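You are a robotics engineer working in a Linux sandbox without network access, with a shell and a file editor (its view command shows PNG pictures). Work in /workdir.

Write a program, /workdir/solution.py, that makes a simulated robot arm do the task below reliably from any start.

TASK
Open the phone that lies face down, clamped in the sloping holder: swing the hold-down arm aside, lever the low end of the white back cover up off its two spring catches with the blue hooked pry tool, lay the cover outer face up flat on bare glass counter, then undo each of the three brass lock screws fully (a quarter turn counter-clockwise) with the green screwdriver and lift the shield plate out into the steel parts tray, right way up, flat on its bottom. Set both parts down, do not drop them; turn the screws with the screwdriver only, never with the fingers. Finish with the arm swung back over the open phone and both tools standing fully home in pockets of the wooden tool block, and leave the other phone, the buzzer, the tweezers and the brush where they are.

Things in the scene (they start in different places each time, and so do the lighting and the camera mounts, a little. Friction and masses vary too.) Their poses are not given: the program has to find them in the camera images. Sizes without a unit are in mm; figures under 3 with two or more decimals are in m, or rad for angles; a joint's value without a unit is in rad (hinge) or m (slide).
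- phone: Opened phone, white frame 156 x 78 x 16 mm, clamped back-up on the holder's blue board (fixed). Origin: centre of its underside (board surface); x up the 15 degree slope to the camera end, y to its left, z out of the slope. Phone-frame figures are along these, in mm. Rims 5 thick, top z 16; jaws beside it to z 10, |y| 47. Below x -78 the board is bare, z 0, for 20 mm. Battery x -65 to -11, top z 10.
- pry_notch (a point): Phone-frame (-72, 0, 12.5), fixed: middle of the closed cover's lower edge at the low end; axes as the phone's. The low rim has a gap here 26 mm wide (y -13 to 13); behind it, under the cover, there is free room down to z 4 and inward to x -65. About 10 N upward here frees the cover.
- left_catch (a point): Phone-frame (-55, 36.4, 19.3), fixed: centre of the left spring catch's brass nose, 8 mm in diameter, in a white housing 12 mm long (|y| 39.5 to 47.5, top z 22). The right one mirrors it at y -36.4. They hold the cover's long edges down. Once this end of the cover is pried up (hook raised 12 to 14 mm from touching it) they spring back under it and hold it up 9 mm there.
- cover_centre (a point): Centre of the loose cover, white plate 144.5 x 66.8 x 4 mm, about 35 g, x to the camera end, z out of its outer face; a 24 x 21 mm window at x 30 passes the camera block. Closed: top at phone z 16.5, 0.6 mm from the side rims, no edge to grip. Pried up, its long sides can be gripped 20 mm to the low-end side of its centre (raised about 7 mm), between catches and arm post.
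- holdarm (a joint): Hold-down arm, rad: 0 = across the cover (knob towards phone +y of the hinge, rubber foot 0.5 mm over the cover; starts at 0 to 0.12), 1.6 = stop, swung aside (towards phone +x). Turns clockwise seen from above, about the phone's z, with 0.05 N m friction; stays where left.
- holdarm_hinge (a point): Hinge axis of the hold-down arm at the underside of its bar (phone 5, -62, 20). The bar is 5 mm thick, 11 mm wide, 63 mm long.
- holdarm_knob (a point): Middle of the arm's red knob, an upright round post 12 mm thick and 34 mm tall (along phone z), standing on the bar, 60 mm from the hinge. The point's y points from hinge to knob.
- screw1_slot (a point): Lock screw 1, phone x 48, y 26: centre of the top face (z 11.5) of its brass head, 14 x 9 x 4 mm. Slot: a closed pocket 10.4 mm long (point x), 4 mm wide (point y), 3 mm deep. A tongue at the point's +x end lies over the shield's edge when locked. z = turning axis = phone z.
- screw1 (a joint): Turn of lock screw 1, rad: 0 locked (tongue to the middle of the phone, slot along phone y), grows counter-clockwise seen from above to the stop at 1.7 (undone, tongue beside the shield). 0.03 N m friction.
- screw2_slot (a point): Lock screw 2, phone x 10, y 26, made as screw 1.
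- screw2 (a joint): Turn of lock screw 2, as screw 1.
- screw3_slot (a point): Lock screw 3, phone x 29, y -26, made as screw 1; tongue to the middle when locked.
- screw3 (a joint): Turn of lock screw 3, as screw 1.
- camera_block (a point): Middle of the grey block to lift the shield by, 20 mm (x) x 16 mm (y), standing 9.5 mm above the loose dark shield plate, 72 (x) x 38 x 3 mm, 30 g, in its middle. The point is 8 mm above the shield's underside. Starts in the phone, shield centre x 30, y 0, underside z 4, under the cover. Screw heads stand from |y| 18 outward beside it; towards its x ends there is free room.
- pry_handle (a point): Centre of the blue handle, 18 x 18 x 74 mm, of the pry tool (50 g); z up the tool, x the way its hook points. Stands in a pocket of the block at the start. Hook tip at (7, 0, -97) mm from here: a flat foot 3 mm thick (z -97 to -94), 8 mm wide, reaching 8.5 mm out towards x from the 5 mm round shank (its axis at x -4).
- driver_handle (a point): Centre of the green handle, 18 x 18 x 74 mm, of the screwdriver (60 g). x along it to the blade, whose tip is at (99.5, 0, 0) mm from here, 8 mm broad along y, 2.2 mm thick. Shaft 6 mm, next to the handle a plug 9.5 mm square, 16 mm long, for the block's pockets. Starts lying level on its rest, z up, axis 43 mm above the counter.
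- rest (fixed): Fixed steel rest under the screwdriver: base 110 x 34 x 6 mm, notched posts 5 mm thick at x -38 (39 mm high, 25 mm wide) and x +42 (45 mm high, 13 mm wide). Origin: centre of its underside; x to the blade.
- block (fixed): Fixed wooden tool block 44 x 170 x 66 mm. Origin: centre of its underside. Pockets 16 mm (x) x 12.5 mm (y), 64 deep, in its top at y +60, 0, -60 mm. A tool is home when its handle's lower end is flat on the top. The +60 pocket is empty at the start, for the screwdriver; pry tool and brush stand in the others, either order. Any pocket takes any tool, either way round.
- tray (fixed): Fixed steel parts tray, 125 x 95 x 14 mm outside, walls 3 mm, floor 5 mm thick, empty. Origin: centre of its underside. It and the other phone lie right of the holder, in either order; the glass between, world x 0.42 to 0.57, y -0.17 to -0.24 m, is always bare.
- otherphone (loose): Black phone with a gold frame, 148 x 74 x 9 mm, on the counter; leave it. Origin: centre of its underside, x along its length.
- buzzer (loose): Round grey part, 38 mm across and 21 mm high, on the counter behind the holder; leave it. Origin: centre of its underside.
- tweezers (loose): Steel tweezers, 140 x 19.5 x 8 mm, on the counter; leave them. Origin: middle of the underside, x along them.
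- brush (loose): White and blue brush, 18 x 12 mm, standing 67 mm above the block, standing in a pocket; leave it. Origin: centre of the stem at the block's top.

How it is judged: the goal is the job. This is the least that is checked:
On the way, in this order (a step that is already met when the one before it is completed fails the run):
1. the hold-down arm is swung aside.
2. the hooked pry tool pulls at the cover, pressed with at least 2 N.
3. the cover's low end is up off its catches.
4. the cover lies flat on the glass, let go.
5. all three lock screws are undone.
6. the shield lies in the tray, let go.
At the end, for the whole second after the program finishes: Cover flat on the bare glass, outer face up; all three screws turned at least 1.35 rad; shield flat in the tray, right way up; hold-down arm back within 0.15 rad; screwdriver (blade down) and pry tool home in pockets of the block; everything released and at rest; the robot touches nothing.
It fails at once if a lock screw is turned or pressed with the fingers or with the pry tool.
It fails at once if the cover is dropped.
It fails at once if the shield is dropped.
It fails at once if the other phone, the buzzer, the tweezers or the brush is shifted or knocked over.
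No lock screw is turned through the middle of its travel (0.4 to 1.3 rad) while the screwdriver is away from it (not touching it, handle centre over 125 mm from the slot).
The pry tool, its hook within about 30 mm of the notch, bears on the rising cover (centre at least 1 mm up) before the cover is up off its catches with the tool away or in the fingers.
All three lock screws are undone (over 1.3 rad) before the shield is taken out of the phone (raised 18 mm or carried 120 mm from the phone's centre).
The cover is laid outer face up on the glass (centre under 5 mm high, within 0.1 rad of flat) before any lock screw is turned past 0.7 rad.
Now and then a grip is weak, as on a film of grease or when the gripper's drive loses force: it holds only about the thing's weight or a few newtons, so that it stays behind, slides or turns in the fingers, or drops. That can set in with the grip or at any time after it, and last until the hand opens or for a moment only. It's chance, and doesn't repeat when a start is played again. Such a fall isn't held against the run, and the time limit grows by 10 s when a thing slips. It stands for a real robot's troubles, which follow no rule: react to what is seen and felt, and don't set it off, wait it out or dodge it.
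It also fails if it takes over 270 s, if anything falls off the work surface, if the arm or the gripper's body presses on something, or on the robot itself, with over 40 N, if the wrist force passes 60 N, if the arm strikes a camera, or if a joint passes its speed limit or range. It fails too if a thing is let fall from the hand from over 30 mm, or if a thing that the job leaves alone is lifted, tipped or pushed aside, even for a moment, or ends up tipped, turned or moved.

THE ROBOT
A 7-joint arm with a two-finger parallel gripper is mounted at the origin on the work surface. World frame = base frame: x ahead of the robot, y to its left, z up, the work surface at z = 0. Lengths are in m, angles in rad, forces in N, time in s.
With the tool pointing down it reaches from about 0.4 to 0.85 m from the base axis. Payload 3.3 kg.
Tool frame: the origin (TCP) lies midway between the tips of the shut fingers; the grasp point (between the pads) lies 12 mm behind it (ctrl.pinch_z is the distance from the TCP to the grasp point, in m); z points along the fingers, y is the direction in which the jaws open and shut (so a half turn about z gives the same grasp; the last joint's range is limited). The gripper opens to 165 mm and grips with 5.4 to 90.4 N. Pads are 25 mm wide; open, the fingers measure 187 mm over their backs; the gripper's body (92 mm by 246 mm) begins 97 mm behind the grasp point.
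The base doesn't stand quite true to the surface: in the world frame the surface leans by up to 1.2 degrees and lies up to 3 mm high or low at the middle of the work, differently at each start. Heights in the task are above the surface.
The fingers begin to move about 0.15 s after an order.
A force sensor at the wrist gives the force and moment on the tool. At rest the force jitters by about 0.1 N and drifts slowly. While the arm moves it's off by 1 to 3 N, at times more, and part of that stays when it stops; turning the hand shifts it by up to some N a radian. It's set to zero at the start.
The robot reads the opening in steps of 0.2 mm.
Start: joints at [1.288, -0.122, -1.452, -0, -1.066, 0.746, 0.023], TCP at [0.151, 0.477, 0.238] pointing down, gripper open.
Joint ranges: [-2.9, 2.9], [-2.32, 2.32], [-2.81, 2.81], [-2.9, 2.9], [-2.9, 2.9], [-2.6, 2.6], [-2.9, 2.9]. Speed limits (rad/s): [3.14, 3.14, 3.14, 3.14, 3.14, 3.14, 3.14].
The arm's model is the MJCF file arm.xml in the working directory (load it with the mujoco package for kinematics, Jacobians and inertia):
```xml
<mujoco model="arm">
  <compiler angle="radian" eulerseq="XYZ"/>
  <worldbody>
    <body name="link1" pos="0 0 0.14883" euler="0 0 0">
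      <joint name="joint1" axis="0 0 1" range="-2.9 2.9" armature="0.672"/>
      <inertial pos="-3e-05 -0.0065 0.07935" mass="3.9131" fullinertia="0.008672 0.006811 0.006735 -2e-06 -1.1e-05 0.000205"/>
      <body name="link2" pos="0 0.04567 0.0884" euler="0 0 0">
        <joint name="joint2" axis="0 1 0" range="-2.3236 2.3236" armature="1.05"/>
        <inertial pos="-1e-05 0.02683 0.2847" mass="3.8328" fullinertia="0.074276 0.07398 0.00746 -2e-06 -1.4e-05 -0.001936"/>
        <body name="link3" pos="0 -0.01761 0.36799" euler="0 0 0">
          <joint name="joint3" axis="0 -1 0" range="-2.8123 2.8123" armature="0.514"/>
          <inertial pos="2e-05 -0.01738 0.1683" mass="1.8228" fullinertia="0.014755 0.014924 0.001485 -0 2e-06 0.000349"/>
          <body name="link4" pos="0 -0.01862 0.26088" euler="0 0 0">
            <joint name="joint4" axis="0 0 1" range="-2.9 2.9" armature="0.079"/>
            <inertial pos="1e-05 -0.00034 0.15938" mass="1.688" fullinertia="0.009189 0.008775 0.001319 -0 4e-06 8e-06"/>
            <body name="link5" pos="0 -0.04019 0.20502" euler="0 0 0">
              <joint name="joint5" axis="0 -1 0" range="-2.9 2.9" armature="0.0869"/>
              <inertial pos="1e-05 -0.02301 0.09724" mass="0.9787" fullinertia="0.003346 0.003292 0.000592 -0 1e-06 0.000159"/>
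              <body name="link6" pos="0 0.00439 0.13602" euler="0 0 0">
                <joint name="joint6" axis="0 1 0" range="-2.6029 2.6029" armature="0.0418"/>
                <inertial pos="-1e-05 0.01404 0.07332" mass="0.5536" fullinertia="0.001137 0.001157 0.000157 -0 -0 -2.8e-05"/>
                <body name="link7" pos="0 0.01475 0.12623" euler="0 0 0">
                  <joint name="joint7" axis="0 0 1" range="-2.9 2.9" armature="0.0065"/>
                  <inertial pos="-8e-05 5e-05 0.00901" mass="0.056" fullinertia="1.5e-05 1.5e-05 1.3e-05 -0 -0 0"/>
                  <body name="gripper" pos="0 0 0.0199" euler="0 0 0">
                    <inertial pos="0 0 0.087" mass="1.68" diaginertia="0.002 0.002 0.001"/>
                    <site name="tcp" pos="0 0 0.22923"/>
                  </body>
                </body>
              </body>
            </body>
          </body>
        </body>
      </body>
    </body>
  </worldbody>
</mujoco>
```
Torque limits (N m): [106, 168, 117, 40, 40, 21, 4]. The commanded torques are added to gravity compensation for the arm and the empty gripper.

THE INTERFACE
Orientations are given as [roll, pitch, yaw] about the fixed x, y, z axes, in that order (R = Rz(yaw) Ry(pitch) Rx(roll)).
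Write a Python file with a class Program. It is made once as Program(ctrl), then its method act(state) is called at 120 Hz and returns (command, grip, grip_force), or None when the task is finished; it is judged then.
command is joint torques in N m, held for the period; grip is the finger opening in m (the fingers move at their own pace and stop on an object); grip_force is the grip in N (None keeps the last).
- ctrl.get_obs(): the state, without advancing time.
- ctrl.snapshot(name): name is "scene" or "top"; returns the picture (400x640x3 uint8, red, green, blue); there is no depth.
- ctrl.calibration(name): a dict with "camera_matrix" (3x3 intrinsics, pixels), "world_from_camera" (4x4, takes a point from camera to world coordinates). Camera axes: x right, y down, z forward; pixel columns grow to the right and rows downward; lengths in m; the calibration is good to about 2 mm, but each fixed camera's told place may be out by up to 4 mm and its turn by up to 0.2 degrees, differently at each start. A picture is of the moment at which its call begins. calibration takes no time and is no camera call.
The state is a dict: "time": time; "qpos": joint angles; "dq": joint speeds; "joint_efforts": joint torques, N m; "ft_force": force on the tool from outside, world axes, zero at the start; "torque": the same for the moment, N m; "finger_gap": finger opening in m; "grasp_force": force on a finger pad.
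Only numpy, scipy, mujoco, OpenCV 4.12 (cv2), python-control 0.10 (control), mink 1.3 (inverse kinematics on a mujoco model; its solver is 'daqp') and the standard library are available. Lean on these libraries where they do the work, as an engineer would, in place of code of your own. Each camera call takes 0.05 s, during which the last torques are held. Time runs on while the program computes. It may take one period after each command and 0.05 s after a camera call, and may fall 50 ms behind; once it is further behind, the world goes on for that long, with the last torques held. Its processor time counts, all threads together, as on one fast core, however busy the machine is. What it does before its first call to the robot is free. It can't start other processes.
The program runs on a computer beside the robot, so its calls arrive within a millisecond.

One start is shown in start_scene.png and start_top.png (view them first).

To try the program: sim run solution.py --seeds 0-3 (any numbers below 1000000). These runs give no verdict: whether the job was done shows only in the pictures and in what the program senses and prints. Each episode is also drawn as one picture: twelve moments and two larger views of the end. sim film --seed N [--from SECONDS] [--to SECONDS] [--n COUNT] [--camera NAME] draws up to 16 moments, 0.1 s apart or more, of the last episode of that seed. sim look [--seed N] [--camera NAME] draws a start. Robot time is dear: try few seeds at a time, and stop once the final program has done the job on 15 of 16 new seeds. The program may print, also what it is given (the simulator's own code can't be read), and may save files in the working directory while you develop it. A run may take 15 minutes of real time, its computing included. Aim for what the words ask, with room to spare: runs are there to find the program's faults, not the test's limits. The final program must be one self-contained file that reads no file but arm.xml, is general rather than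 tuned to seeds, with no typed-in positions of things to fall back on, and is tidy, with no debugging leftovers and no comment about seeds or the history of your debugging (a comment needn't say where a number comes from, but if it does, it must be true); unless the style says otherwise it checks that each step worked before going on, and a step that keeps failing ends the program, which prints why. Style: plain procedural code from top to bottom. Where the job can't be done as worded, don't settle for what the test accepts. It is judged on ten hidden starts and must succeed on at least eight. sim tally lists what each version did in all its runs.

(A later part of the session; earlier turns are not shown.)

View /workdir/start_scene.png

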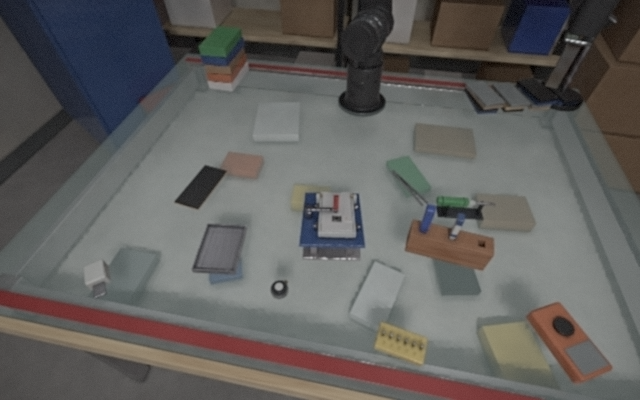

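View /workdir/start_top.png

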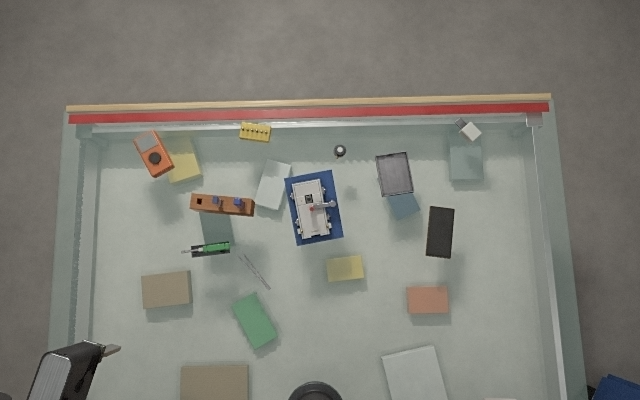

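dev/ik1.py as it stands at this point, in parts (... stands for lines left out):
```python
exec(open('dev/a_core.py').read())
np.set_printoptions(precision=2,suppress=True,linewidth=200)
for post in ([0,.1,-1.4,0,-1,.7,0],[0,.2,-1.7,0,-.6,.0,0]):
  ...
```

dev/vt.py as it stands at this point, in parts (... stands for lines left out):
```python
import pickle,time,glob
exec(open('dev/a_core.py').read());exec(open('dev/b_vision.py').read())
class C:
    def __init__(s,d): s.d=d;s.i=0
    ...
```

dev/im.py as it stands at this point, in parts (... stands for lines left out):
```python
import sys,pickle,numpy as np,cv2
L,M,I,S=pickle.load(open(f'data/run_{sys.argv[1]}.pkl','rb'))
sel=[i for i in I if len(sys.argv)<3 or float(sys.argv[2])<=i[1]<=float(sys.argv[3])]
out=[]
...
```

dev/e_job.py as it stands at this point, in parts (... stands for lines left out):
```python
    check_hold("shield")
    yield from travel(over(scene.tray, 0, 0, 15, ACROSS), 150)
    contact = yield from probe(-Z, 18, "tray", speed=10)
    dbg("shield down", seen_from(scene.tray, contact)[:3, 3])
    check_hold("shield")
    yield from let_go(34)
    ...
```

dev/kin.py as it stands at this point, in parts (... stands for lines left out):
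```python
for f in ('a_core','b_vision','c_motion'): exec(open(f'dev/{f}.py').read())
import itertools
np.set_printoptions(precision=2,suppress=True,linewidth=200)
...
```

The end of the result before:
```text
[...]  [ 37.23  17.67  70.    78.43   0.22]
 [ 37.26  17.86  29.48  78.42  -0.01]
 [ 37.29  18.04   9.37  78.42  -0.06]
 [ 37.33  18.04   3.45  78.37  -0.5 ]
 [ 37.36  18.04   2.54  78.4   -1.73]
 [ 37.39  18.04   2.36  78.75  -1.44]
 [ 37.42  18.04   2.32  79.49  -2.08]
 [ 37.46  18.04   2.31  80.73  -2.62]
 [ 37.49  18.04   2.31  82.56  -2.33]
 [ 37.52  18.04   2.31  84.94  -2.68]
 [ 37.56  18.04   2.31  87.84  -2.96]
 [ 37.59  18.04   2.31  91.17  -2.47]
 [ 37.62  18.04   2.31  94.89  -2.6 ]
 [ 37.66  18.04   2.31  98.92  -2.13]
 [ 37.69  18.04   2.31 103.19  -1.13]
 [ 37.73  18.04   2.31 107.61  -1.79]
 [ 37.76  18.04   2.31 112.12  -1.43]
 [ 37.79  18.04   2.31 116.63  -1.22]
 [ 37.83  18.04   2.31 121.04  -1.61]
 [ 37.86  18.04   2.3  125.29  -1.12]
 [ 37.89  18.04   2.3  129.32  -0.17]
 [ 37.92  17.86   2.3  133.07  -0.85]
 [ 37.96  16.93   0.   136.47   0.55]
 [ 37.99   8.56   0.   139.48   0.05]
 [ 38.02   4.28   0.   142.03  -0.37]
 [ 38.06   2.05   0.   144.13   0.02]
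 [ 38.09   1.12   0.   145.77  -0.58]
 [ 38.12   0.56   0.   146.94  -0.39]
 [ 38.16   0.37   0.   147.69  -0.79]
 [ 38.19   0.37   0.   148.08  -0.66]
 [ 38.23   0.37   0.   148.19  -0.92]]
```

```bash
cd /workdir; cat > dev/ps.py <<'E'
import pickle,sys,numpy as np,matplotlib; matplotlib.use('Agg'); import matplotlib.pyplot as P
from scipy.ndimage import uniform_filter1d as uf
exec(open('dev/a_core.py').read());exec(open('dev/b_vision.py').read())
L,M,I,S=pickle.load(open(f'data/run_{sys.argv[1]}.pkl','rb'));ph=S['phone'];R=ph[:3,:3]
f,ax=P.subplots(3,4,figsize=(20,13))
st=[t for t,l in M if l=='start'];en=[t for t,l in M if l=='spun'][-3:]
for c,(a,b) in enumerate(zip(st,en)):
    s=L[(L[:,0]>a)&(L[:,0]<b+.5)];ang=s[0,7]-s[:,7]
    ax[0,c].plot(ang,uf(s[:,11:14]@R[:,2],7),'-');ax[1,c].plot(ang,s[:,29:32]@R)
t=[t for t,l in M if l=='pried'][0]
s=L[(L[:,0]>t-.9)&(L[:,0]<t)];ax[0,3].plot((s[:,19:22]-ph[:3,3])@R[:,2]-75.2+3,(s[:,8:11]-s[0,8:11])@R,'.-')
for a in ax.ravel():a.grid()
for c,i in enumerate(I[-2:]):
    ax[2,c].imshow(np.clip(plan_view(i[2],ph@shift(z=11),np.arange(80,-20,-.25),np.arange(50,-50,-.25)),0,1))
P.tight_layout();P.savefig('/tmp/p.png',dpi=90)
E
sim run dev/try.py --seeds 9; python dev/ps.py 11610
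```

View /tmp/p.png

```text
seed 9: ran (136.85 s, 0.15 s of it while the program computed)
  peaks (forces smoothed over 0.04 s; joint_speed as a share of its limit): {'wrist_N': 17.05, 'joint_speed': 0.71}
  printed:
    26.1 survey [-0.01 -0.01  1.    6.84] [-5.74 -1.54  0.08] [ 0.36 -0.24 -0.25] 51.851 0.079 0.0
    30.0 grip knob 11.532 8.0 [-0.17  0.1   0.71]
    37.3 grip pry tool 17.67 70.0 [0.02 0.07 1.36]
    42.7 board [-87.    -0.01   0.11]
    44.5 notch -71.564
    45.6 pried
    52.9 insert pry tool [-0.01 -0.    0.03]
    58.4 grip cover 66.03 29.999 [0.02 0.22 0.04]
    63.3 cover down [-20.86   0.07   0.17] [ 0.08  0.1  -0.01]
    69.1 grip screwdriver 17.67 61.8 [-0.59 -1.44  7.44]
    77.1 insert screwdriver [ 0.19 -0.06  0.43]
    83.3 grip screwdriver 17.67 70.0 [-0.08  0.11  0.21]
    88.5 blade 2 -0.172
    90.0 blade 0 -0.161
    92.5 blade 1 0.606
    94.8 slot [48.03 26.    8.55]
    95.8 wall 1.5 [49.35 25.97  8.69]
    97.2 wall 5 [49.71 25.96  8.61]
    98.2 wall 1.5 [47.22 25.94  8.98]
    99.5 wall 5 [46.63 26.14  9.16]
    100.7 wall 1.5 [47.14 28.27  8.75]
    101.6 wall 1.5 [47.59 25.    8.69]
    102.5 wall 8 [48.99 25.75  8.33]
    102.9 start
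    105.2 spun 1.104 [47.95 26.04  8.85] -0.023
    107.7 spun -0.104 [47.98 27.31  8.85] 0.031
    112.2 spun 2.603 [45.59 25.83  8.85] 0.016
    116.8 slot [10.05 26.21  8.54]
    117.2 start
    121.6 spun 2.602 [10.6  26.23  8.4 ] 0.019
    126.2 slot [ 29.05 -26.16   8.53]
    126.6 start
    131.0 spun 2.602 [ 29.78 -25.49   8.83] 0.009
    log data/run_11610.pkl
seed 9 drawn, picture: /workdir/pics/film_20_9.png
1 run
```

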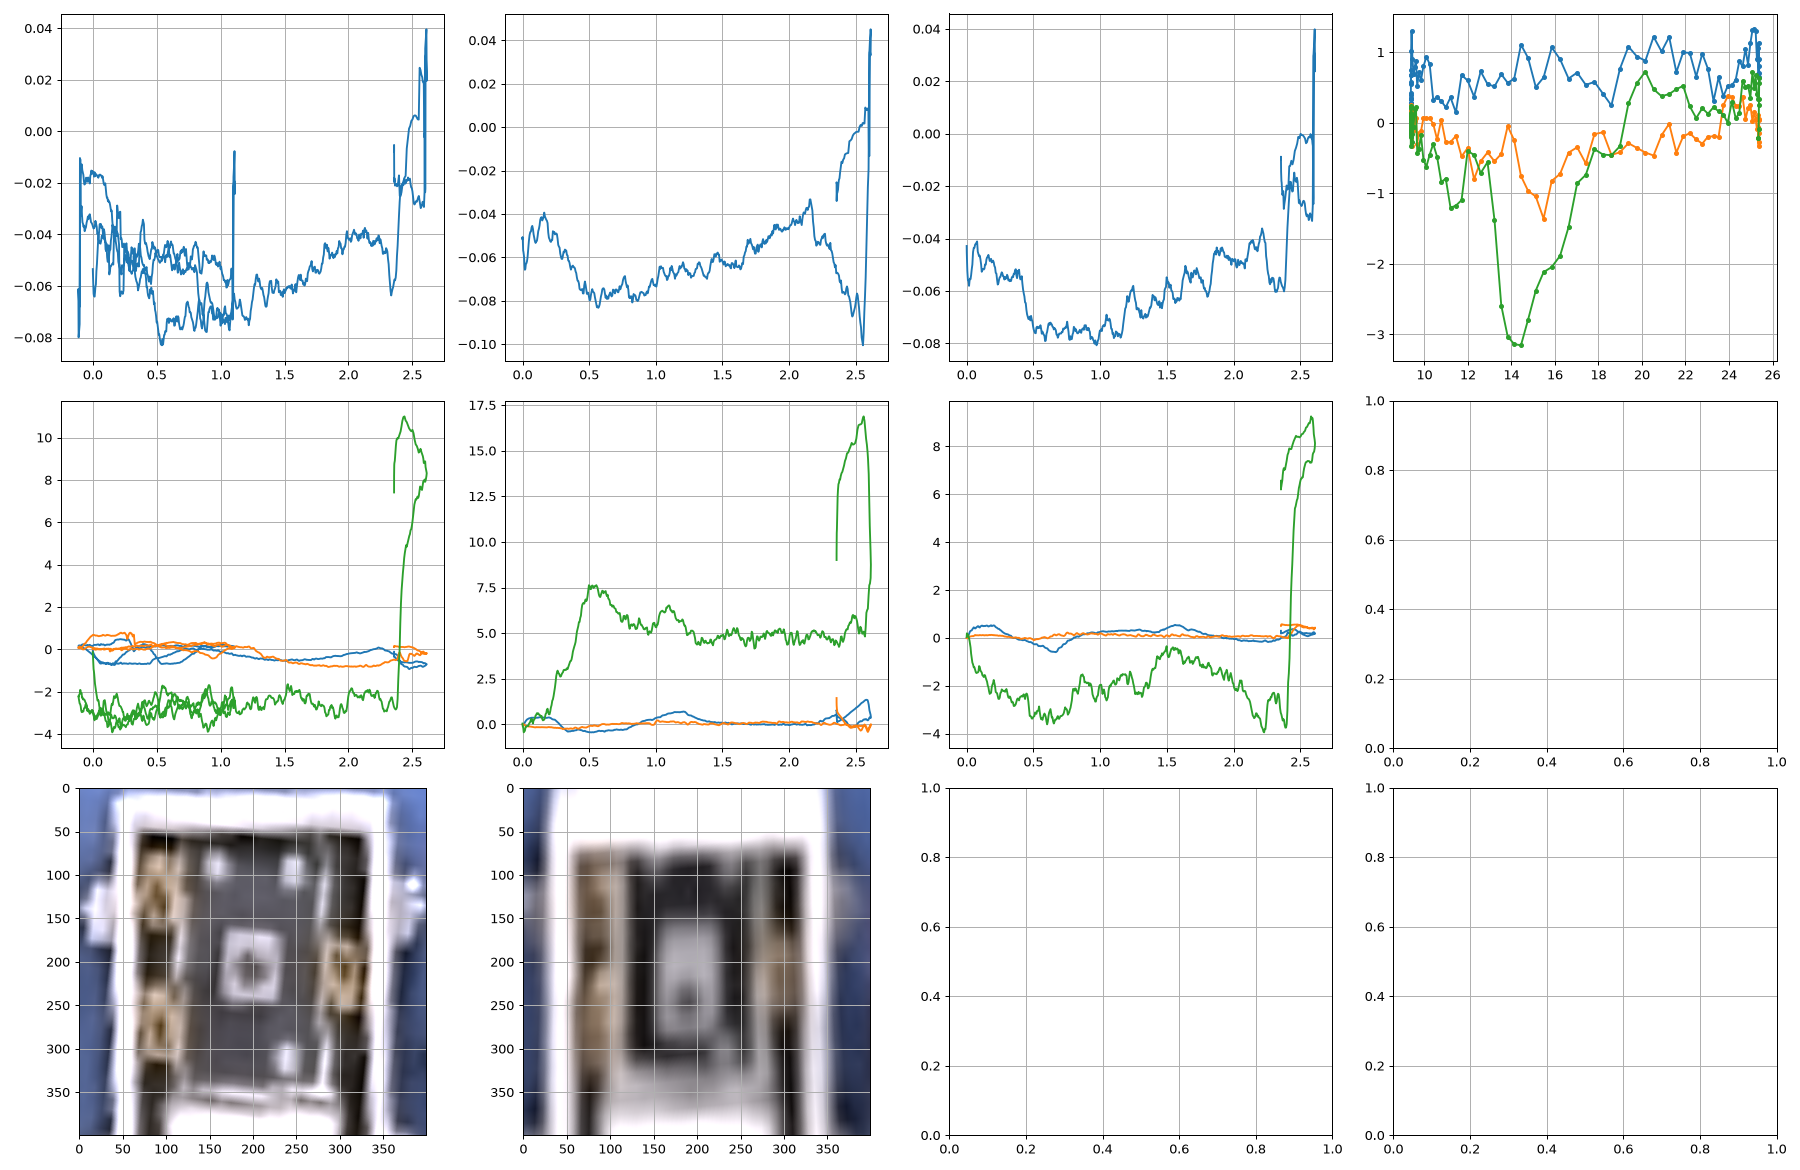

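```bash
cd /workdir; python - <<'E'
s=open('dev/a_core.py').read()
a=s.index('def start_robot');b=s.index('def forward')
s=s[:a]+'''def start_robot(ctrl):
    state = ctrl.get_obs()
    robot.ctrl, robot.state, robot.last = ctrl, state, state
    robot.wrench, robot.tare = np.zeros(6), np.zeros(6)
    robot.opening, robot.squeeze = 165.0, 20.0
    robot.holding = None            # the loose thing between the fingers
    robot.firm = False              # whether a fall of the pads' force is to stop the present step
    robot.tip = np.zeros(3)         # where contact is expected, in the hand's frame
    stay_here()


def stay_here():
    """Makes the present position the goal."""
    robot.q_ref, robot.goal = robot.state["qpos"].copy(), hand()
    robot.v_ref, robot.a_ref, robot.integral = np.zeros(7), np.zeros(7), np.zeros(7)


'''+s[b:]
s=s.replace('FORCE_LIMIT = 28.0\n','')
open('dev/a_core.py','w').write(s)

s=open('dev/b_vision.py').read()
s=s.replace('''def project(''','''def changes(view):
    """The view with everything that is as it was at the start turned to plain grey."""
    picture = np.maximum(view.picture - scene.first_picture + 1, 0)
    return SimpleNamespace(picture=picture, camera=view.camera, matrix=view.matrix)


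def project(''')
s=s.replace('''    view.camera[:3, 3] += scene.camera_error[name]
''','''    if name == "top":
        camera[:3, 3] += scene.camera_error
''')
s=s.replace('''def find_patch(''','''def pinkness(rgb):
    """Tells the white cover from the greenish glass."""
    return 3 * (rgb[..., 0] - rgb[..., 1])


def find_patch(''').replace('size, name, slack=25.0):','size, slack):').replace('best matches a size."""','best matches a size, or None."""')
s=s.replace('''            corners = cv2.boxPoints''','''            if contour.min() == 0:
                continue
            corners = cv2.boxPoints''')
s=s.replace('''    if best is None:
        raise Trouble(f"cannot see the {name}")
    return best
''','''    return best


def required(found, name):
    if found is None:
        raise Trouble(f"cannot see the {name}")
    return found
''')
s=s.replace('find_patch(top, surface @ shift(z=BOARD_HEIGHT), blueness, (190, 136), "phone holder")','required(find_patch(top, surface @ shift(z=BOARD_HEIGHT), blueness, (190, 136), 25), "phone holder")')
s=s.replace('''find_patch(top, surface @ shift(z=45), redness, (178, 52), "tool block") @ turn(Z, np.pi / 2)
    if block[0, 0] < 0:
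        block = block @ turn(Z, np.pi)
''','''required(find_patch(top, surface @ shift(z=45), redness, (178, 52), 25), "tool block")
    block = outward(block @ turn(Z, np.pi / 2))
''')
s=s.replace('def find_phone(','''def outward(frame):
    """The frame, or its half turn, whichever has x pointing away from the robot."""
    return frame if frame[0, 0] > 0 else frame @ turn(Z, np.pi)


def find_phone(''')
s=s.replace('    robot.dbg = best_score ** .25\n','')
a=s.index('def find_lying_tool');b=s.index('def find_arm_angle')
s=s[:a]+'''def find_handle(view, plane, colour):
    """Frame in the middle of a lying tool's handle, x along it either way, or None."""
    handle = find_patch(view, plane, colour, (74, 20), 15)
    if handle is None:
        return None
    xs, ys = np.arange(-50, 51, 1.0), np.arange(-16, 17, 1.0)
    strength = colour(plan_view(view, handle, xs, ys))
    m = cv2.moments(np.maximum(strength - 0.4 * strength.max(), 0))
    lean = 0.5 * np.arctan2(2 * m["mu11"], m["mu02"] - m["mu20"])
    return handle @ shift(xs[0] + m["m01"] / m["m00"], ys[0] + m["m10"] / m["m00"]) @ turn(Z, lean)


def towards_tip(view, handle):
    """Turns a handle's frame so that x points to the end at which the shaft shows."""
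    def shaft_contrast(frame):
        strip = plan_view(view, frame, np.arange(46, 92, 2.0), np.arange(-10, 11, 2.0))
        return np.abs(np.diff(strip.mean(axis=2), axis=1)).mean()

    return max((handle, handle @ turn(Z, np.pi)), key=shaft_contrast)


def on_holder(frame, margin=0.0):
    middle = seen_from(scene.phone, frame)[:2, 3] - BOARD_MIDDLE
    return np.all(np.abs(middle) < np.array(BOARD_SIZE) / 2 + margin)


def find_cover(top):
    """Frame under the middle of the cover if it lies on the counter, or None."""
    cover = find_patch(changes(top), scene.surface @ shift(z=4), pinkness, (145, 67), 16)
    return None if cover is None or on_holder(cover) else outward(cover @ shift(z=-4))


def shield_picture(top, frame):
    return plan_view(top, frame, np.arange(-32, 33, MAP_STEP), np.arange(-12, 13, MAP_STEP)).mean(axis=2)


def find_shield(top):
    """Frame on the shield's camera block, on the holder or the counter, from how it looked in the phone."""
    rows, columns = scene.shield_picture.shape
    best_score, best = 0.6, None
    for plane, xs, ys in ((scene.phone @ shift(z=14), np.arange(-130, 130, MAP_STEP), np.arange(-110, 90, MAP_STEP)),
                          (scene.surface @ shift(z=12), MAP_X, MAP_Y[MAP_Y < 200])):
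        grey = plan_view(top, plane, xs, ys).mean(axis=2)
        pivot = (len(ys) / 2, len(xs) / 2)
        for angle in range(0, 360, 6):
            spin = cv2.getRotationMatrix2D(pivot, angle, 1.0)
            spun = cv2.warpAffine(grey, spin, grey.shape[::-1], borderMode=cv2.BORDER_REFLECT)
            _, peak, _, spot = cv2.minMaxLoc(cv2.matchTemplate(spun, scene.shield_picture, cv2.TM_CCOEFF_NORMED))
            column, row = cv2.invertAffineTransform(spin) @ (spot[0] + columns // 2, spot[1] + rows // 2, 1)
            frame = plane @ shift(xs[0] + row * MAP_STEP, ys[0] + column * MAP_STEP) @ turn(Z, -np.radians(angle))
            if peak > best_score and on_holder(frame) == (xs is not MAP_X):
                best_score, best = peak, frame
    dbg("shield score", best_score)
    return outward(required(best, "shield"))


'''+s[b:]
open('dev/b_vision.py','w').write(s)
E
cat > dev/c_motion.py <<'E'


# ---------------------------------------------------------------- motions

FORCE_LIMIT = 25.0
SECONDS_PER_RADIAN = np.array([1.1, 1.1, 1.1, 1.2, 1.1, 1.1, 0.8])


def ease(duration):
    """Minimum-jerk progress from 0 to 1, one value per period."""
    u = np.linspace(0, 1, max(int(duration / DT), 2) + 1)[1:]
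    return u ** 3 * (10 - 15 * u + 6 * u * u)


def watch():
    """Ends the present step on a collision, or when a held thing is gone or only weakly gripped."""
    if np.linalg.norm(robot.wrench[:3]) > FORCE_LIMIT:
        stay_here()
        raise Trouble("the hand ran into something")
    thing = robot.holding
    if thing and gap() < thing.width - 3.5:
        robot.holding, robot.tip = None, np.zeros(3)
        raise Trouble(f"the {thing.name} has left the fingers")
    if thing and robot.firm and robot.state["grasp_force"] < 0.3 * robot.squeeze:
        robot.firm = False
        raise Trouble(f"the grip on the {thing.name} is weak")


def wait(duration):
    for _ in range(round(duration / DT)):
        yield from track(robot.goal)


def brake():
    speed = robot.v_ref
    for share in np.linspace(1, 0, 2 + int(np.abs(speed).max() / 6 / DT))[1:]:
        robot.goal = forward(robot.q_ref + share * speed * DT)
        yield from track(robot.goal)


def stand_still():
    """Leaves the arm to its own friction, so that it stays put while the program looks or computes."""
    yield from wait(0.2)
    yield np.zeros(7), robot.opening / 1000, robot.squeeze


def settle():
    """Waits until the hand has stayed close to its goal for a moment."""
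    calm = 0
    for _ in range(120):
        yield from track(robot.goal)
        watch()
        calm = calm + 1 if np.linalg.norm((hand() - robot.goal)[:3, 3]) < 0.35 else 0
        if calm > 12:
            return


def zero_force():
    total = np.zeros(6)
    yield from wait(0.08)
    for _ in range(10):
        yield from track(robot.goal)
        total += robot.wrench
    robot.tare = total / 10


def move(pose, pace=1.0):
    """Straight move of the hand."""
    start = robot.goal
    step = (pose - start)[:3, 3]
    twist = Rotation.from_matrix(pose[:3, :3] @ start[:3, :3].T).as_rotvec()
    duration = max(0.15 + 0.065 * np.linalg.norm(step) ** 0.5, 0.25 + 0.8 * np.linalg.norm(twist))
    for u in ease(duration / pace):
        via = turn(twist, u) @ start
        via[:3, 3] = start[:3, 3] + u * step
        yield from track(via)
        watch()


def nudge(step, pace=1.0):
    yield from move(shift(*step) @ robot.goal, pace)


def last_joint_for(pose):
    """Roughly the last joint's angle for a pose with the hand upright."""
    return wrapped(np.arctan2(pose[1, 3], pose[0, 3]) - yaw_of(pose @ DOWN))


def joints_for(pose):
    """Joint angles for a pose, found by starting with the hand upright and tilting it by stages."""
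    tilt = Rotation.align_vectors(-Z, pose[:3, 2])[0].as_rotvec()
    stages = [turn(tilt, u) @ pose for u in np.linspace(1, 0, 2 + int(3 * np.linalg.norm(tilt)))]
    q = None
    for stage in stages:
        stage[:3, 3] = pose[:3, 3]
        if q is None:
            q = np.r_[np.arctan2(pose[1, 3], pose[0, 3]), POSTURE[1:6], np.clip(last_joint_for(stage), -2.8, 2.8)]
        q = inverse(stage, q, 6, 0.7)
    q = inverse(pose, q, 4)
    if np.abs(forward(q) - pose).max() > 1.5:
        raise Trouble("a pose is out of reach")
    return q


def travel(pose, height):
    """Goes up to a height, straight across, and down to a pose.

    On the way across the hand turns as it would if the joints went straight to their goals,
    which takes the last joint the way round that is within its range.
    """
    if robot.goal[2, 3] < height - 5:
        yield from nudge(Z * (height - robot.goal[2, 3]))
    above = shift(z=max(height - pose[2, 3], 0)) @ pose
    q_start, q_end = robot.q_ref, joints_for(above)
    start, step = robot.goal[:3, 3], (above - robot.goal)[:3, 3]
    swing = np.abs(q_end - q_start) * SECONDS_PER_RADIAN
    for u in ease(max(0.15 + 0.06 * np.linalg.norm(step) ** 0.5, 0.25 + swing.max())):
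        via = forward(q_start + u * (q_end - q_start))
        via[:3, 3] = start + u * step
        yield from track(via)
        watch()
    if height > pose[2, 3]:
        yield from move(pose)


def touch(direction, reach, speed=15.0, threshold=2.5):
    """Creeps along a direction until something pushes back. Returns the hand's pose then, or None."""
    yield from zero_force()
    start, gone, velocity, pushed = robot.goal, 0.0, 0.0, 0
    while gone < reach:
        push = -force() @ direction
        pushed = pushed + 1 if push > (threshold / 2 if pushed else threshold) else 0
        if pushed > 5:
            contact = hand()
            yield from nudge(-direction * max((robot.goal - contact)[:3, 3] @ direction, 0), pace=1.7)
            return contact
        velocity = velocity / 2 if pushed else min(speed, velocity + 120 * DT)
        gone += velocity * DT
        yield from track(shift(*direction * gone) @ start)
        watch()
    return None


def probe(direction, reach, name, **options):
    contact = yield from touch(direction, reach, **options)
    if contact is None:
        raise Trouble(f"did not feel the {name}")
    return contact


def set_fingers(opening):
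    """Moves the fingers, giving up whatever they hold, and waits until they stand still."""
    robot.opening, robot.holding, robot.tip = opening, None, np.zeros(3)
    yield from wait(0.25)
    before = np.inf
    while abs(gap() - before) > 0.3:
        before = gap()
        yield from wait(0.08)


def close_on(width, squeeze, name):
    """Shuts the fingers on a thing, giving way along the jaws so that the hand centres on it."""
    yield from zero_force()
    robot.opening, robot.squeeze = 0.0, squeeze
    jaws, gaps = robot.goal[:3, 1], []
    while len(gaps) < 50 or gaps[-20] - gaps[-1] > 0.3:
        yield from track(shift(*jaws * np.clip(force() @ jaws, -8, 8) * 2.0 * DT) @ robot.goal)
        gaps.append(gap())
    dbg("grip", name, gap(), robot.state["grasp_force"], force())
    if abs(gap() - width) > 2.5:
        raise Trouble(f"the fingers did not close on the {name}")


def pick_up(thing, direction, distance):
    """Grips a thing and lifts it clear. If that goes wrong it is lowered to where it was."""
    thing.place = "unknown"
    yield from close_on(thing.width, thing.squeeze, thing.name)
    robot.holding, robot.firm = thing, True
    start = robot.goal
    try:
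        yield from nudge(direction * distance, pace=0.65)
    except Trouble:
        yield from brake()
        robot.holding = None
        if gap() > thing.width - 3.5:
            yield from touch(-direction, (robot.goal - start)[:3, 3] @ direction, speed=30, threshold=4)
        raise
E
python - <<'E'
s=open('/workdir/dev/d_survey.py').read()
s=s.replace('CLEAR_HEIGHT = 175.0','CLEAR_HEIGHT = 175.0\nFINGER_HALF = (12.7, 11.0)')
a=s.index('def survey')
s=s[:a]+'''def look():
    """Moves out of the top camera's way and takes a picture."""
    yield from travel(over(np.eye(4), 250, 480, 240), 240)
    yield from stand_still()
    return photograph("top", 2)


def survey():
    """Finds everything in the pictures, then measures the counter, the block and the phone by touch."""
    scene.camera_error = np.zeros(3)
    if robot.goal[0, 3] > 250:
        yield from look()
    top, side = photograph("top", 3), photograph("scene")
    scene.first_picture = top.picture
    block = find_block(top, np.eye(4))
    robot.opening = 0.0
    block_contacts = yield from feel_block(block)
    glass = yield from feel_glass()
    yield from nudge(8 * Z)
    yield from stand_still()
    scene.surface = surface_through(np.array(glass + [block_contacts[2][:3, 3] - 66 * Z]))
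    block = find_block(top, scene.surface)
    scene.block = fitted_to(block, block_contacts, (-22 - FINGER_HALF[0], 85 + FINGER_HALF[1], 0))
    scene.camera_error = (scene.block - block)[:3, 3]
    top.camera[:3, 3] += scene.camera_error
    phone = find_phone(top, scene.surface)
    scene.tray = find_tray(top, scene.surface)
    handle = required(find_handle(top, scene.surface @ shift(z=47), greenness), "screwdriver")
    scene.rest = towards_tip(top, handle) @ shift(z=-4)
    pry_tool.pocket = find_pry_pocket(side, scene.block)
    phone_contacts = yield from feel_phone(phone)
    yield from stand_still()
    scene.phone = fitted_to(phone, phone_contacts, (78 + FINGER_HALF[0], 39 + FINGER_HALF[1], 16.5))
    scene.arm_angle = find_arm_angle(top, scene.phone)
    dbg("survey", scene.surface[2]*100, scene.camera_error, seen_from(phone, scene.phone)[:3, 3], seen_from(scene.surface, scene.phone)[2, 3], scene.arm_angle, pry_tool.pocket)
    if np.linalg.norm(scene.surface[:2, 2]) > 0.03 or np.linalg.norm((scene.phone - phone)[:3, 3]) > 5:
        raise Trouble("touch and sight do not agree")
'''
s=s.replace('''FINGER_HALF = (12.7, 11.0)
''','''FINGER_HALF = (12.7, 11.0)

pry_tool = SimpleNamespace(name="pry tool", width=18.0, squeeze=70.0, length=60.0, place="home")
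driver = SimpleNamespace(name="screwdriver", width=18.0, squeeze=70.0, length=62.5, place="rest", pocket=60.0)
cover = SimpleNamespace(name="cover", width=66.8, squeeze=35.0, place="phone")
shield = SimpleNamespace(name="shield", width=20.0, squeeze=35.0, place="phone")
''')
open('/workdir/dev/d_survey.py','w').write(s)
s=open('/workdir/dev/b_vision.py').read()
s=s.replace('''    cover = find_patch(changes(top), scene.surface @ shift(z=4), pinkness, (145, 67), 16)
    return None if cover is None or on_holder(cover) else outward(cover @ shift(z=-4))''','''    plate = find_patch(changes(top), scene.surface @ shift(z=4), pinkness, (145, 67), 16)
    return None if plate is None or on_holder(plate) else outward(plate @ shift(z=-4))''')
open('/workdir/dev/b_vision.py','w').write(s)
E
cat > dev/e_job.py <<'E'


# ---------------------------------------------------------------- taking and stowing the tools
#
# A tool's frame lies in the middle of its handle with x towards the tip. tool.hold is the hand's
# pose in that frame; tool.length is the length of the part beyond the handle.

ACROSS = -np.pi / 2
TOOL_HEIGHT = 235.0
UPRIGHT_HOLD = shift(x=22) @ turn(Y, np.pi / 2) @ turn(Z, -np.pi / 2)
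SIDE_HOLD = over(np.eye(4), 0, 0, -5, np.pi)
LEANING_HOLD = shift(z=-1) @ turn(Y, -np.radians(30)) @ over(np.eye(4), 0, 0, 0, np.pi)


def home_pose(tool, heading=0.0):
    """The hand's pose with the held tool home; heading turns it about the pocket."""
    return scene.block @ shift(0, tool.pocket, 37) @ turn(Z, heading + np.pi) @ turn(Y, np.pi / 2) @ tool.hold


def grasp_tool(tool, hold, direction, distance):
    tool.hold = hold
    yield from pick_up(tool, direction, distance)
    robot.tip = placed(np.linalg.inv(hold), (37 + tool.length, 0, 0))


def take(tool):
    """Draws a tool from its pocket, held upright with the jaws along the block's x."""
    yield from stow(tool)
    robot.opening, tool.hold = 36.0, UPRIGHT_HOLD
    yield from travel(home_pose(tool) @ shift(z=-70), CLEAR_HEIGHT)
    yield from move(home_pose(tool))
    yield from grasp_tool(tool, UPRIGHT_HOLD, scene.block[:3, 2], tool.length + 10)


def insert(tool, heading, offsets):
    """Lowers the held tool into its pocket, trying offsets along the pads. Returns whether it went in."""
    home, up = home_pose(tool, heading), scene.block[:3, 2]
    jaws = home[:3, 1]

    def lower(offset, start):
        """How far short of home the hand is stopped, or None if nothing stops it."""
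        yield from move(shift(*up * start + offset) @ home)
        yield from settle()
        contact = yield from touch(-up, start + 10, speed=35, threshold=4)
        dbg("lower", tool.name, offset, None if contact is None else (contact - home)[:3, 3] @ up)
        return None if contact is None else (contact - home)[:3, 3] @ up

    start, on_top = tool.length + 25, None
    yield from travel(shift(*up * start) @ home, TOOL_HEIGHT)
    for offset in offsets:
        short = yield from lower(np.cross(jaws, up) * offset, start)
        if short is None or abs(short) < 2.5:
            break
        yield from nudge(up * (start - short))
        if on_top is None:
            on_top = yield from lower(15 * jaws, start)
            if on_top is None:
                raise Trouble(f"cannot feel the tip of the {tool.name}")
            start = on_top + 6
            yield from nudge(6 * up)
        if on_top - short > tool.length - 25:
            yield from lower(np.cross(jaws, up) * offset, start)
            break
    else:
        return False
    tool.place = "home" if short is not None and abs(short) < 2.5 else "pocket"
    yield from set_fingers(36)
    yield from move(robot.goal @ shift(z=-(75 if tool.hold is UPRIGHT_HOLD else 28)))
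    return True


def seat(tool):
    """Squares a tool that stands in its pocket, both ways, and feels whether it is fully down."""
    tool.place = "unknown"
    for yaw in (0.0, ACROSS):
        robot.opening = 44.0
        yield from travel(over(scene.block, 0, tool.pocket, 100, yaw), 170)
        yield from move(over(scene.block, 0, tool.pocket, 30, yaw), pace=0.7)
        yield from close_on(tool.width, 8, tool.name)
        yield from set_fingers(36)
    yield from move(over(scene.block, 0, tool.pocket, 96, ACROSS))
    yield from set_fingers(0)
    top = yield from probe(-scene.block[:3, 2], 26, tool.name)
    yield from nudge(8 * Z)
    dbg("seat", seen_from(scene.block, top)[2, 3])
    if seen_from(scene.block, top)[2, 3] > 75.5:
        raise Trouble(f"the {tool.name} stands proud of its pocket")
    tool.place = "home"


def find_fallen(tool):
    """Frame of a tool that is lying somewhere, from a picture and two touches on its handle, or None."""
    top = yield from look()
    view, colour = (top, greenness) if tool is driver else (changes(top), blueness)
    handle = find_handle(view, scene.surface @ shift(z=30), colour)
    if handle is None:
        return None
    if tool is driver and np.linalg.norm((handle - scene.rest)[:2, 3]) < 15:
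        handle = find_handle(view, scene.rest @ shift(z=4), colour)
        return towards_tip(top, required(handle, tool.name)) @ shift(z=-4)
    robot.opening, start, heights = 0.0, 110.0 if on_holder(handle, 40) else 90.0, []
    for along in (-20, 20):
        yield from travel(over(outward(handle), along, 0, start - 30), CLEAR_HEIGHT if not heights else 0)
        contact = yield from probe(-Z, start, tool.name, speed=25)
        heights.append(seen_from(scene.surface, contact)[2, 3])
        start = heights[0] + 25
        yield from nudge(25 * Z)
    yield from stand_still()
    slope = (heights[1] - heights[0]) / 40
    axis = np.mean(heights) - FINGER_HALF[0] * abs(slope) - 9 * np.hypot(1, slope)
    handle = required(find_handle(view, scene.surface @ shift(z=axis + 4), colour), tool.name)
    pointing = towards_tip(changes(top), handle)
    sense = np.sign(pointing[:3, 0] @ outward(handle)[:3, 0])
    dbg("fallen", heights, axis, pointing[:3, 3], yaw_of(pointing))
    return pointing @ shift(z=-4) @ turn(Y, -sense * np.arctan(slope))


def pick_lying(tool, frame):
    """Takes a lying tool by the sides of its handle; the jaws turn it the last bit if the wrist cannot."""
    needed = last_joint_for(frame @ SIDE_HOLD)
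    frame = frame @ turn(Z, needed - np.clip(needed, -2.65, 2.65))
    robot.opening = 42.0
    yield from travel(frame @ shift(z=18) @ SIDE_HOLD, CLEAR_HEIGHT)
    yield from touch(-frame[:3, 2], 18, speed=30, threshold=5)
    yield from grasp_tool(tool, SIDE_HOLD, Z, 25)


def regrasp_leaning(tool):
    """Lays a tool on the bare glass and takes it with the hand leaning, to stand it either way round."""
    spot = scene.surface @ shift(GLASS_MIDDLE[0] + 30, GLASS_MIDDLE[1] - 15, 9) @ turn(Z, np.pi)
    yield from travel(spot @ shift(z=20) @ SIDE_HOLD, CLEAR_HEIGHT)
    yield from touch(-Z, 22, threshold=4)
    yield from set_fingers(40)
    yield from move(spot @ shift(z=8) @ LEANING_HOLD)
    yield from move(spot @ LEANING_HOLD, pace=0.6)
    yield from grasp_tool(tool, LEANING_HOLD, Z, 25)
    robot.firm = False


def stow(tool):
    """Gets a tool home in its pocket, from the hand, from its rest or from wherever it has fallen."""
    if robot.holding is not tool and tool.place in ("rest", "unknown"):
        frame = scene.rest if tool.place == "rest" else (yield from find_fallen(tool))
        if frame is None:
            tool.place = "pocket"
        else:
            yield from pick_lying(tool, frame)
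    if robot.holding is tool:
        robot.firm = False
        tries = [(0.0, (0, 3, -3, 6, -6, 9, -9, 12, -12))]
        if tool is driver and tool.hold is SIDE_HOLD:
            yield from travel(shift(z=TOOL_HEIGHT - scene.rest[2, 3]) @ scene.rest @ SIDE_HOLD, TOOL_HEIGHT - 10)
        if tool is pry_tool and tool.hold is SIDE_HOLD:
            yield from regrasp_leaning(tool)
        if tool.hold is LEANING_HOLD:
            # The hook fits the pocket only lengthwise, and which way it points is not known.
            free_side = np.pi / 2 if tool.pocket < 0 else -np.pi / 2
            tries = [(heading, offsets) for offsets in ((0,), (2, -2)) for heading in (0.0, free_side)]
        for heading, offsets in tries:
            if (yield from insert(tool, heading, offsets)):
                break
        else:
            raise Trouble(f"the {tool.name} does not go into its pocket")
    if tool.place == "pocket":
        yield from seat(tool)


# ---------------------------------------------------------------- the steps of the job

SCREWS = ((48, 26), (10, 26), (29, -26))
SCREW_STOP = 1.7
BLADE_LAG = 0.48
BLADE_LOAD = 6.0
HOOK_CLEAR = -87.0


def tip_over(x, y, z, yaw=ACROSS):
    """Hand pose that puts the held tool's tip at a point of the phone's frame."""
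    return over(scene.phone, x, y, z, yaw) @ shift(*-robot.tip)


def tip_of(pose):
    return placed(seen_from(scene.phone, pose), robot.tip)


def measure_tip(axis, sense, expected, reach, name, **options):
    """Touches a known face of the phone or board with the tool and corrects robot.tip by it."""
    direction = scene.phone[:3, axis]
    contact = yield from probe(sense * direction, reach, name, **options)
    error = tip_of(contact)[axis] - expected
    robot.tip = robot.tip - contact[:3, :3].T @ direction * error
    dbg("tip", axis, error)
    return error


def swing_arm(target):
    def on_knob(angle, z=34):
        return over(knob_frame(scene.phone, angle), 0, 0, z, np.pi / 2)

    if scene.arm_angle is None:
        scene.arm_angle = find_arm_angle((yield from look()), scene.phone)
    start, scene.arm_angle = scene.arm_angle, None
    robot.opening = 34.0
    yield from travel(on_knob(start, 68), 150)
    yield from move(on_knob(start))
    yield from close_on(12, 8, "knob")
    for u in ease(2.0):
        yield from track(on_knob(start + u * (target - start)))
        watch()
    if abs(gap() - 12) > 2:
        raise Trouble("the knob has left the fingers")
    yield from set_fingers(30)
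    yield from move(on_knob(target, 70))
    scene.arm_angle = target


def pry_cover():
    yield from take(pry_tool)
    for yaw in (ACROSS, -ACROSS):
        yield from travel(tip_over(HOOK_CLEAR, 0, 24, yaw), TOOL_HEIGHT if yaw == ACROSS else 0)
        yield from measure_tip(2, -1, 0, 32, "board", speed=20)
        yield from move(tip_over(HOOK_CLEAR, 0, 6.3, yaw))
        reached = tip_of((yield from probe(scene.phone[:3, 0], 19, "notch", threshold=2)))[0]
        dbg("notch", reached)
        if reached > -75.5:
            break
        # Stopped early: the shank met the cover's edge, so the hook points the other way.
        yield from move(tip_over(HOOK_CLEAR, 0, 6.3, yaw))
        yield from move(tip_over(HOOK_CLEAR, 0, 24, yaw))
    else:
        raise Trouble("the hook does not get under the cover")
    under = reached - 0.9
    yield from move(tip_over(under, 0, 8.5, yaw))
    yield from zero_force()
    dbg("prystart")
    yield from move(tip_over(under, 0, 15, yaw), pace=0.17)
    yield from move(tip_over(under, 0, 22.5, yaw), pace=0.5)
    dbg("pried")
    yield from move(tip_over(under, 0, 15, yaw), pace=0.5)
    yield from move(tip_over(HOOK_CLEAR, 0, 12, yaw), pace=0.7)
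    if abs((yield from measure_tip(2, -1, 0, 20, "board", speed=20))) > 1.5:
        raise Trouble("the pry tool slid in the fingers instead of lifting the cover")
    yield from move(tip_over(HOOK_CLEAR, 0, 35, yaw))


def lay_cover():
    spot = scene.surface @ shift(*GLASS_MIDDLE)
    if robot.holding is not cover:
        lying = find_cover((yield from look())) if cover.place == "unknown" else None
        if lying is None:
            frame = scene.phone @ shift(72.25, 0, 12.5) @ turn(Y, 9 / 127) @ shift(-72.25)
            cover.grip_x, direction = -22.0, scene.phone[:3, 2]
        else:
            frame, cover.grip_x, direction = lying, 0.0, Z
        robot.opening = 82.0 if cover.place == "phone" else 92.0
        yield from travel(over(frame, cover.grip_x, 0, 16), CLEAR_HEIGHT)
        yield from touch(-frame[:3, 2], 15.7, speed=25)
        yield from pick_up(cover, direction, 75 if lying is None else 25)
    robot.firm = False
    yield from travel(over(spot, cover.grip_x, 0, 12), robot.goal[2, 3])
    contact = yield from probe(-Z, 18, "glass", speed=12, threshold=5)
    dbg("cover down", seen_from(spot, contact)[:3, 3])
    yield from set_fingers(82)
    yield from nudge(20 * Z)
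    top = yield from look()
    laid = seen_from(spot, required(find_cover(top), "cover on the glass"))
    dbg("cover seen", laid[:3, 3], yaw_of(laid))
    if abs(laid[0, 3]) > 35 or abs(laid[1, 3]) > 12 or abs(yaw_of(laid)) > 0.2:
        raise Trouble("the cover is not on the bare strip of glass")
    cover.place = "glass"
    scene.shield_picture = shield_picture(top, scene.phone @ shift(30, 0, 12))


def measure_blade():
    yield from travel(tip_over(-88, 24, 24), TOOL_HEIGHT)
    yield from measure_tip(2, -1, 0, 32, "board", speed=20)
    yield from move(tip_over(-85, 24, 13.5))
    yield from measure_tip(0, 1, -78 - 1.1, 11, "phone's low end", speed=8, threshold=1.2)
    yield from move(tip_over(-83, 24, 28))
    yield from move(tip_over(20, 49, 28))
    yield from move(tip_over(20, 49, 13.5))
    yield from measure_tip(1, -1, 39 + 4, 11, "phone's side", speed=8, threshold=1.2)
    yield from move(tip_over(20, 46, 22))


def enter_slot(index):
    """Sets the blade on the floor of a screw's slot. Returns the tip's position and the blade's angle."""
    turned = scene.screw_angles[index]
    tries = [(0, 0, 0), (0.8, 0, 0), (-0.8, 0, 0), (0, 1, 0), (0, -1, 0)]
    if turned > 0:
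        tries[1:1] = [(0, 0, 0.3), (0, 0, -0.3), (0, 0, 0.6)]
    yield from move(tip_over(*SCREWS[index], 22, ACROSS + turned))
    for dx, dy, extra in tries:
        yield from move(tip_over(SCREWS[index][0] + dx, SCREWS[index][1] + dy, 13, ACROSS + turned + extra))
        yield from settle()
        contact = yield from touch(-scene.phone[:3, 2], 6, speed=8)
        dbg("slot", None if contact is None else tip_of(contact))
        if contact is not None and tip_of(contact)[2] < 9.5:
            return tip_of(contact), turned + extra
        yield from move(tip_over(*tip_of(robot.goal)[:2], 13, ACROSS + turned + extra))
    raise Trouble(f"the blade does not find the slot of screw {index + 1}")


def turn_screw(index):
    """Presses the blade in and turns it until the screw's stop is felt. Returns whether it was."""
    middle, angle = yield from enter_slot(index)
    axes = scene.phone[:3, :3]
    give, rate, resistance = np.zeros(3), 0.0, []
    dbg("start")
    while True:
        load = force() @ axes
        give = np.clip(give + np.clip(load - BLADE_LOAD * Z, -4, 4) * (1.2, 1.2, 0.4) * DT, -1, 1)
        rate = min(rate + 2 * DT, 0.7)
        angle += rate * DT
        yield from track(tip_over(*middle + give, ACROSS + angle))
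        watch()
        resistance.append(-moment() @ axes[:, 2])
        rise = np.mean(resistance[-10:]) - np.mean(resistance[-60:-30]) if len(resistance) > 60 else 0.0
        climbing_out = load[2] > BLADE_LOAD + 6
        at_stop = angle > SCREW_STOP + 0.35 and (rise > 0.02 or climbing_out)
        lag = 0.85 if climbing_out else BLADE_LAG
        scene.screw_angles[index] = np.clip(angle - lag, 0, SCREW_STOP)
        if at_stop or climbing_out or angle > SCREW_STOP + 0.85:
            break
    dbg("spun", angle, give, rise, load)
    yield from brake()
    yield from move(tip_over(*middle + give + 0.5 * Z, ACROSS + angle - lag))
    yield from move(tip_over(*middle[:2], 22, ACROSS + angle - lag), pace=0.7)
    return at_stop


def undo_screws():
    yield from take(driver)
    yield from measure_blade()
    while scene.screws_undone < len(SCREWS):
        for _ in range(3):
            if (yield from turn_screw(scene.screws_undone)):
                break
        else:
            raise Trouble(f"screw {scene.screws_undone + 1} does not reach its stop")
        scene.screws_undone += 1


def move_shield():
    if robot.holding is not shield:
        block_top = scene.phone @ shift(30, 0, 16.5)
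        if shield.place == "unknown":
            seen = find_shield((yield from look()))
            robot.opening = 0.0
            yield from travel(over(seen, 0, 0, 25, ACROSS), CLEAR_HEIGHT)
            contact = yield from probe(-seen[:3, 2], 25 if on_holder(seen) else 29, "shield's camera block")
            block_top = seen @ shift(z=seen_from(seen, contact)[2, 3])
            dbg("shield found", block_top[:3, 3], yaw_of(block_top))
            yield from nudge(6 * seen[:3, 2])
        robot.opening = 36.0
        yield from travel(over(block_top, 0, 0, 8, ACROSS), CLEAR_HEIGHT if shield.place == "phone" else 0)
        yield from set_fingers(36)
        yield from touch(-block_top[:3, 2], 16, speed=25)
        yield from pick_up(shield, block_top[:3, 2], 75 if on_holder(block_top) else 35)
    robot.firm = False
    yield from travel(over(scene.tray, 0, 0, 20, ACROSS), robot.goal[2, 3])
    contact = yield from probe(-Z, 23, "tray's floor", speed=12)
    dbg("shield down", seen_from(scene.tray, contact)[:3, 3])
    yield from set_fingers(36)
    yield from nudge(20 * Z)
    laid = seen_from(scene.tray, find_shield((yield from look())))
    dbg("shield seen", laid[:3, 3], yaw_of(laid))
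    if np.any(np.abs(placed(laid, box_corners((72, 38, 0)))[:, :2]) > (59, 44)):
        raise Trouble("the shield is not on the tray's floor")
    shield.place = "tray"


def swing_arm_back():
    yield from swing_arm(0.04)
    scene.arm_angle = find_arm_angle((yield from look()), scene.phone)
    dbg("arm seen", scene.arm_angle)
    if scene.arm_angle > 0.12:
        raise Trouble("the hold-down arm is not back over the phone")


# ---------------------------------------------------------------- the job


def renew_grip(tool):
    """Stands the held tool on its tip on the phone, grips it afresh and draws it clear."""
    up = scene.phone[:3, 2]
    if abs(robot.goal[:3, 1] @ scene.phone[:3, 0]) > 0.8:
        # With the jaws along the slope the lower finger props the tool while they are open.
        tip = robot.tip
        yield from touch(-up, tip_of(robot.goal)[2] + 1, speed=25)
        yield from set_fingers(28)
        yield from close_on(tool.width, tool.squeeze, tool.name)
        robot.holding, robot.tip = tool, tip
    if tool is pry_tool:
        yield from nudge(1.5 * up)
        yield from nudge(scene.phone[:3, 0] * (HOOK_CLEAR - tip_of(robot.goal)[0]), pace=0.6)
    yield from nudge(40 * up)


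def recover():
    """After a failed try: makes sure of a tool held at the phone, or frees the fingers and backs off."""
    thing, robot.firm = robot.holding, False
    if thing in (pry_tool, driver) and thing.hold is UPRIGHT_HOLD:
        if on_holder(robot.goal @ shift(*robot.tip)) and tip_of(robot.goal)[2] < 45:
            yield from renew_grip(thing)
    elif thing is None:
        if gap() > 3:
            yield from set_fingers(gap() + 16)
        yield from move(robot.goal @ shift(z=-28))


def attempt(step, *arguments):
    for number in range(6):
        try:
            if number:
                yield from recover()
            yield from step(*arguments)
            return
        except Trouble as trouble:
            print(f"{robot.state['time']:.0f} s, {step.__name__}: {trouble}")
            reason = trouble
            yield from brake()
            yield from wait(0.15)
    raise Trouble(f"{step.__name__} keeps failing: {reason}")


def job():
    scene.screw_angles, scene.screws_undone = [0.0] * len(SCREWS), 0
    try:
        yield from attempt(survey)
        yield from attempt(swing_arm, 1.57)
        yield from attempt(pry_cover)
        yield from attempt(stow, pry_tool)
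        yield from attempt(lay_cover)
        yield from attempt(stow, driver)
        yield from attempt(undo_screws)
        yield from attempt(stow, driver)
        yield from attempt(move_shield)
        yield from attempt(swing_arm_back)
        print("Done.")
    except Trouble as trouble:
        print(f"Giving up, {trouble}")
    yield from stand_still()
E
cat > dev/kin.py <<'E'
for f in ('a_core','b_vision','c_motion','d_survey','e_job'): exec(open(f'dev/{f}.py').read())
import itertools,time
np.set_printoptions(precision=2,suppress=True,linewidth=200)
def servo(q):
    Q.append(q);G.append(robot.goal);robot.q_ref=q;yield
robot.wrench=np.zeros(6);robot.holding=None
scene.block=np.eye(4);driver.hold=UPRIGHT_HOLD;print(home_pose(driver),over(np.eye(4),0,60,15,ACROSS))
driver.hold=SIDE_HOLD;print(home_pose(driver),shift(0,60,37)@turn(Y,np.pi/2)@shift(z=5));print(LEANING_HOLD)
def run(gens,tools,B):
    global Q,G
    Q=[];G=[]
    for g in gens: list(g())
    Qa=np.array(Q);H=[forward(q) for q in Qa]
    err=max(np.abs(h-g)[:3,3].max() for h,g in zip(H,G))
    m=1e9
    for h in H[::3]:
        for y in tools:
            p=placed(np.linalg.inv(h),placed(B,box_corners((18,18,0),(0,y,74))))
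            m=min(m,np.linalg.norm(np.maximum(abs(p-(0,0,-164))-(46,123,55),0),axis=1).min(),np.linalg.norm(np.maximum(abs(p-(0,0,-5))-(13,20,104),0),axis=1).min())
    print('  vmax',(abs(np.diff(Qa,axis=0))*120).max().round(2),'qmax',abs(Qa).max(0),'err',round(err,2),'clear',round(m),len(Qa)/120)
for (bx,by,byaw) in [(575,240,.16),(625,285,-.16),(575,285,.16),(625,240,.16),(575,240,-.16)]:
    B=scene.block=shift(bx,by,66)@turn(Z,byaw);D=shift(450,290,43)@turn(Z,1.6);print(bx,by,byaw)
    robot.goal=over(D,0,0,190,np.pi);robot.q_ref=joints_for(robot.goal);driver.hold=SIDE_HOLD;h=home_pose(driver)
    t=time.time();joints_for(h);print('  ik ms',round((time.time()-t)*1e3,1))
    run([lambda:travel(shift(z=87)@h,235),lambda:move(h,.3),lambda:move(h@shift(z=-28)),lambda:travel(over(B,0,60,85,ACROSS),175)],[0,-60],B)
    for pk in (0,-60):
        pry_tool.pocket=pk;pry_tool.hold=LEANING_HOLD;spot=shift(525,-220,34)@turn(Z,np.pi)
        robot.goal=spot@LEANING_HOLD;robot.q_ref=joints_for(robot.goal)
        h0=home_pose(pry_tool);h1=home_pose(pry_tool,np.pi/2 if pk<0 else -np.pi/2)
        run([lambda:travel(shift(z=85)@h0,235),lambda:move(h0,.3),lambda:travel(shift(z=85)@h1,235),lambda:move(h1,.3),lambda:move(h1@shift(z=-28)),lambda:travel(over(B,0,pk,85,ACROSS),175)],[-60-pk],B)
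E
python dev/kin.py
```

```text
[[ 0.  1. -0. -0.]
 [ 1. -0.  0. 60.]
 [-0. -0. -1. 15.]
 [ 0.  0.  0.  1.]] [[-0.  1.  0.  0.]
 [ 1.  0. -0. 60.]
 [-0.  0. -1. 15.]
 [ 0.  0.  0.  1.]]
[[-0.  0.  1.  5.]
 [ 0.  1. -0. 60.]
 [-1.  0. -0. 37.]
 [ 0.  0.  0.  1.]] [[ 0.  0.  1.  5.]
 [ 0.  1.  0. 60.]
 [-1.  0.  0. 37.]
 [ 0.  0.  0.  1.]]
[[ 0.87 -0.    0.5   0.  ]
 [-0.   -1.    0.    0.  ]
 [ 0.5  -0.   -0.87 -1.  ]
 [ 0.    0.    0.    1.  ]]
575 240 0.16
  ik ms 3.2
  vmax 2.1 qmax [1.38 0.42 2.75 2.24 1.06 0.99 2.84] err 0.1 clear 0 10.066666666666666
  vmax 1.7 qmax [0.98 0.84 2.68 1.22 1.03 1.3  2.25] err 0.03 clear 0 14.841666666666667
  vmax 2.17 qmax [0.74 0.95 2.75 0.97 1.07 1.3  2.14] err 0.03 clear 0 17.45
625 285 -0.16
  ik ms 3.1
  vmax 1.66 qmax [1.25 0.64 2.23 1.8  1.06 1.06 2.63] err 0.03 clear 0 9.408333333333333
  vmax 2.16 qmax [1.06 1.26 2.25 1.29 1.02 1.81 2.25] err 0.03 clear 0 15.1
  vmax 2.19 qmax [0.98 0.64 2.39 1.3  1.03 1.3  2.1 ] err 0.03 clear 0 17.908333333333335
575 285 0.16
  ik ms 3.1
  vmax 1.54 qmax [1.39 0.41 2.67 2.15 1.06 1.   2.8 ] err 0.03 clear 0 10.058333333333334
  vmax 1.87 qmax [1.06 0.9  2.59 1.32 1.04 1.3  2.24] err 0.03 clear 0 14.85
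  vmax 2.12 qmax [0.87 0.84 2.68 1.2  1.05 1.3  2.12] err 0.03 clear 0 17.6
625 240 0.16
  ik ms 3.1
  vmax 1.48 qmax [1.3  0.47 2.71 2.48 1.06 1.   2.84] err 0.05 clear 0 10.625
  vmax 1.73 qmax [0.92 0.9  2.57 1.38 1.02 1.3  2.19] err 0.03 clear 0 14.816666666666666
  vmax 2.17 qmax [0.64 0.74 2.63 1.22 1.04 1.3  2.1 ] err 0.04 clear 0 17.233333333333334
575 240 -0.16
  ik ms 3.0
  vmax 1.61 qmax [1.31 0.46 2.39 1.75 1.06 1.01 2.67] err 0.03 clear 0 9.266666666666667
  vmax 2.19 qmax [1.09 1.04 2.43 1.25 1.05 1.47 2.34] err 0.03 clear 0 14.708333333333334
  vmax 2.13 qmax [1.03 0.7  2.57 1.23 1.05 1.3  2.09] err 0.03 clear 0 18.066666666666666
```

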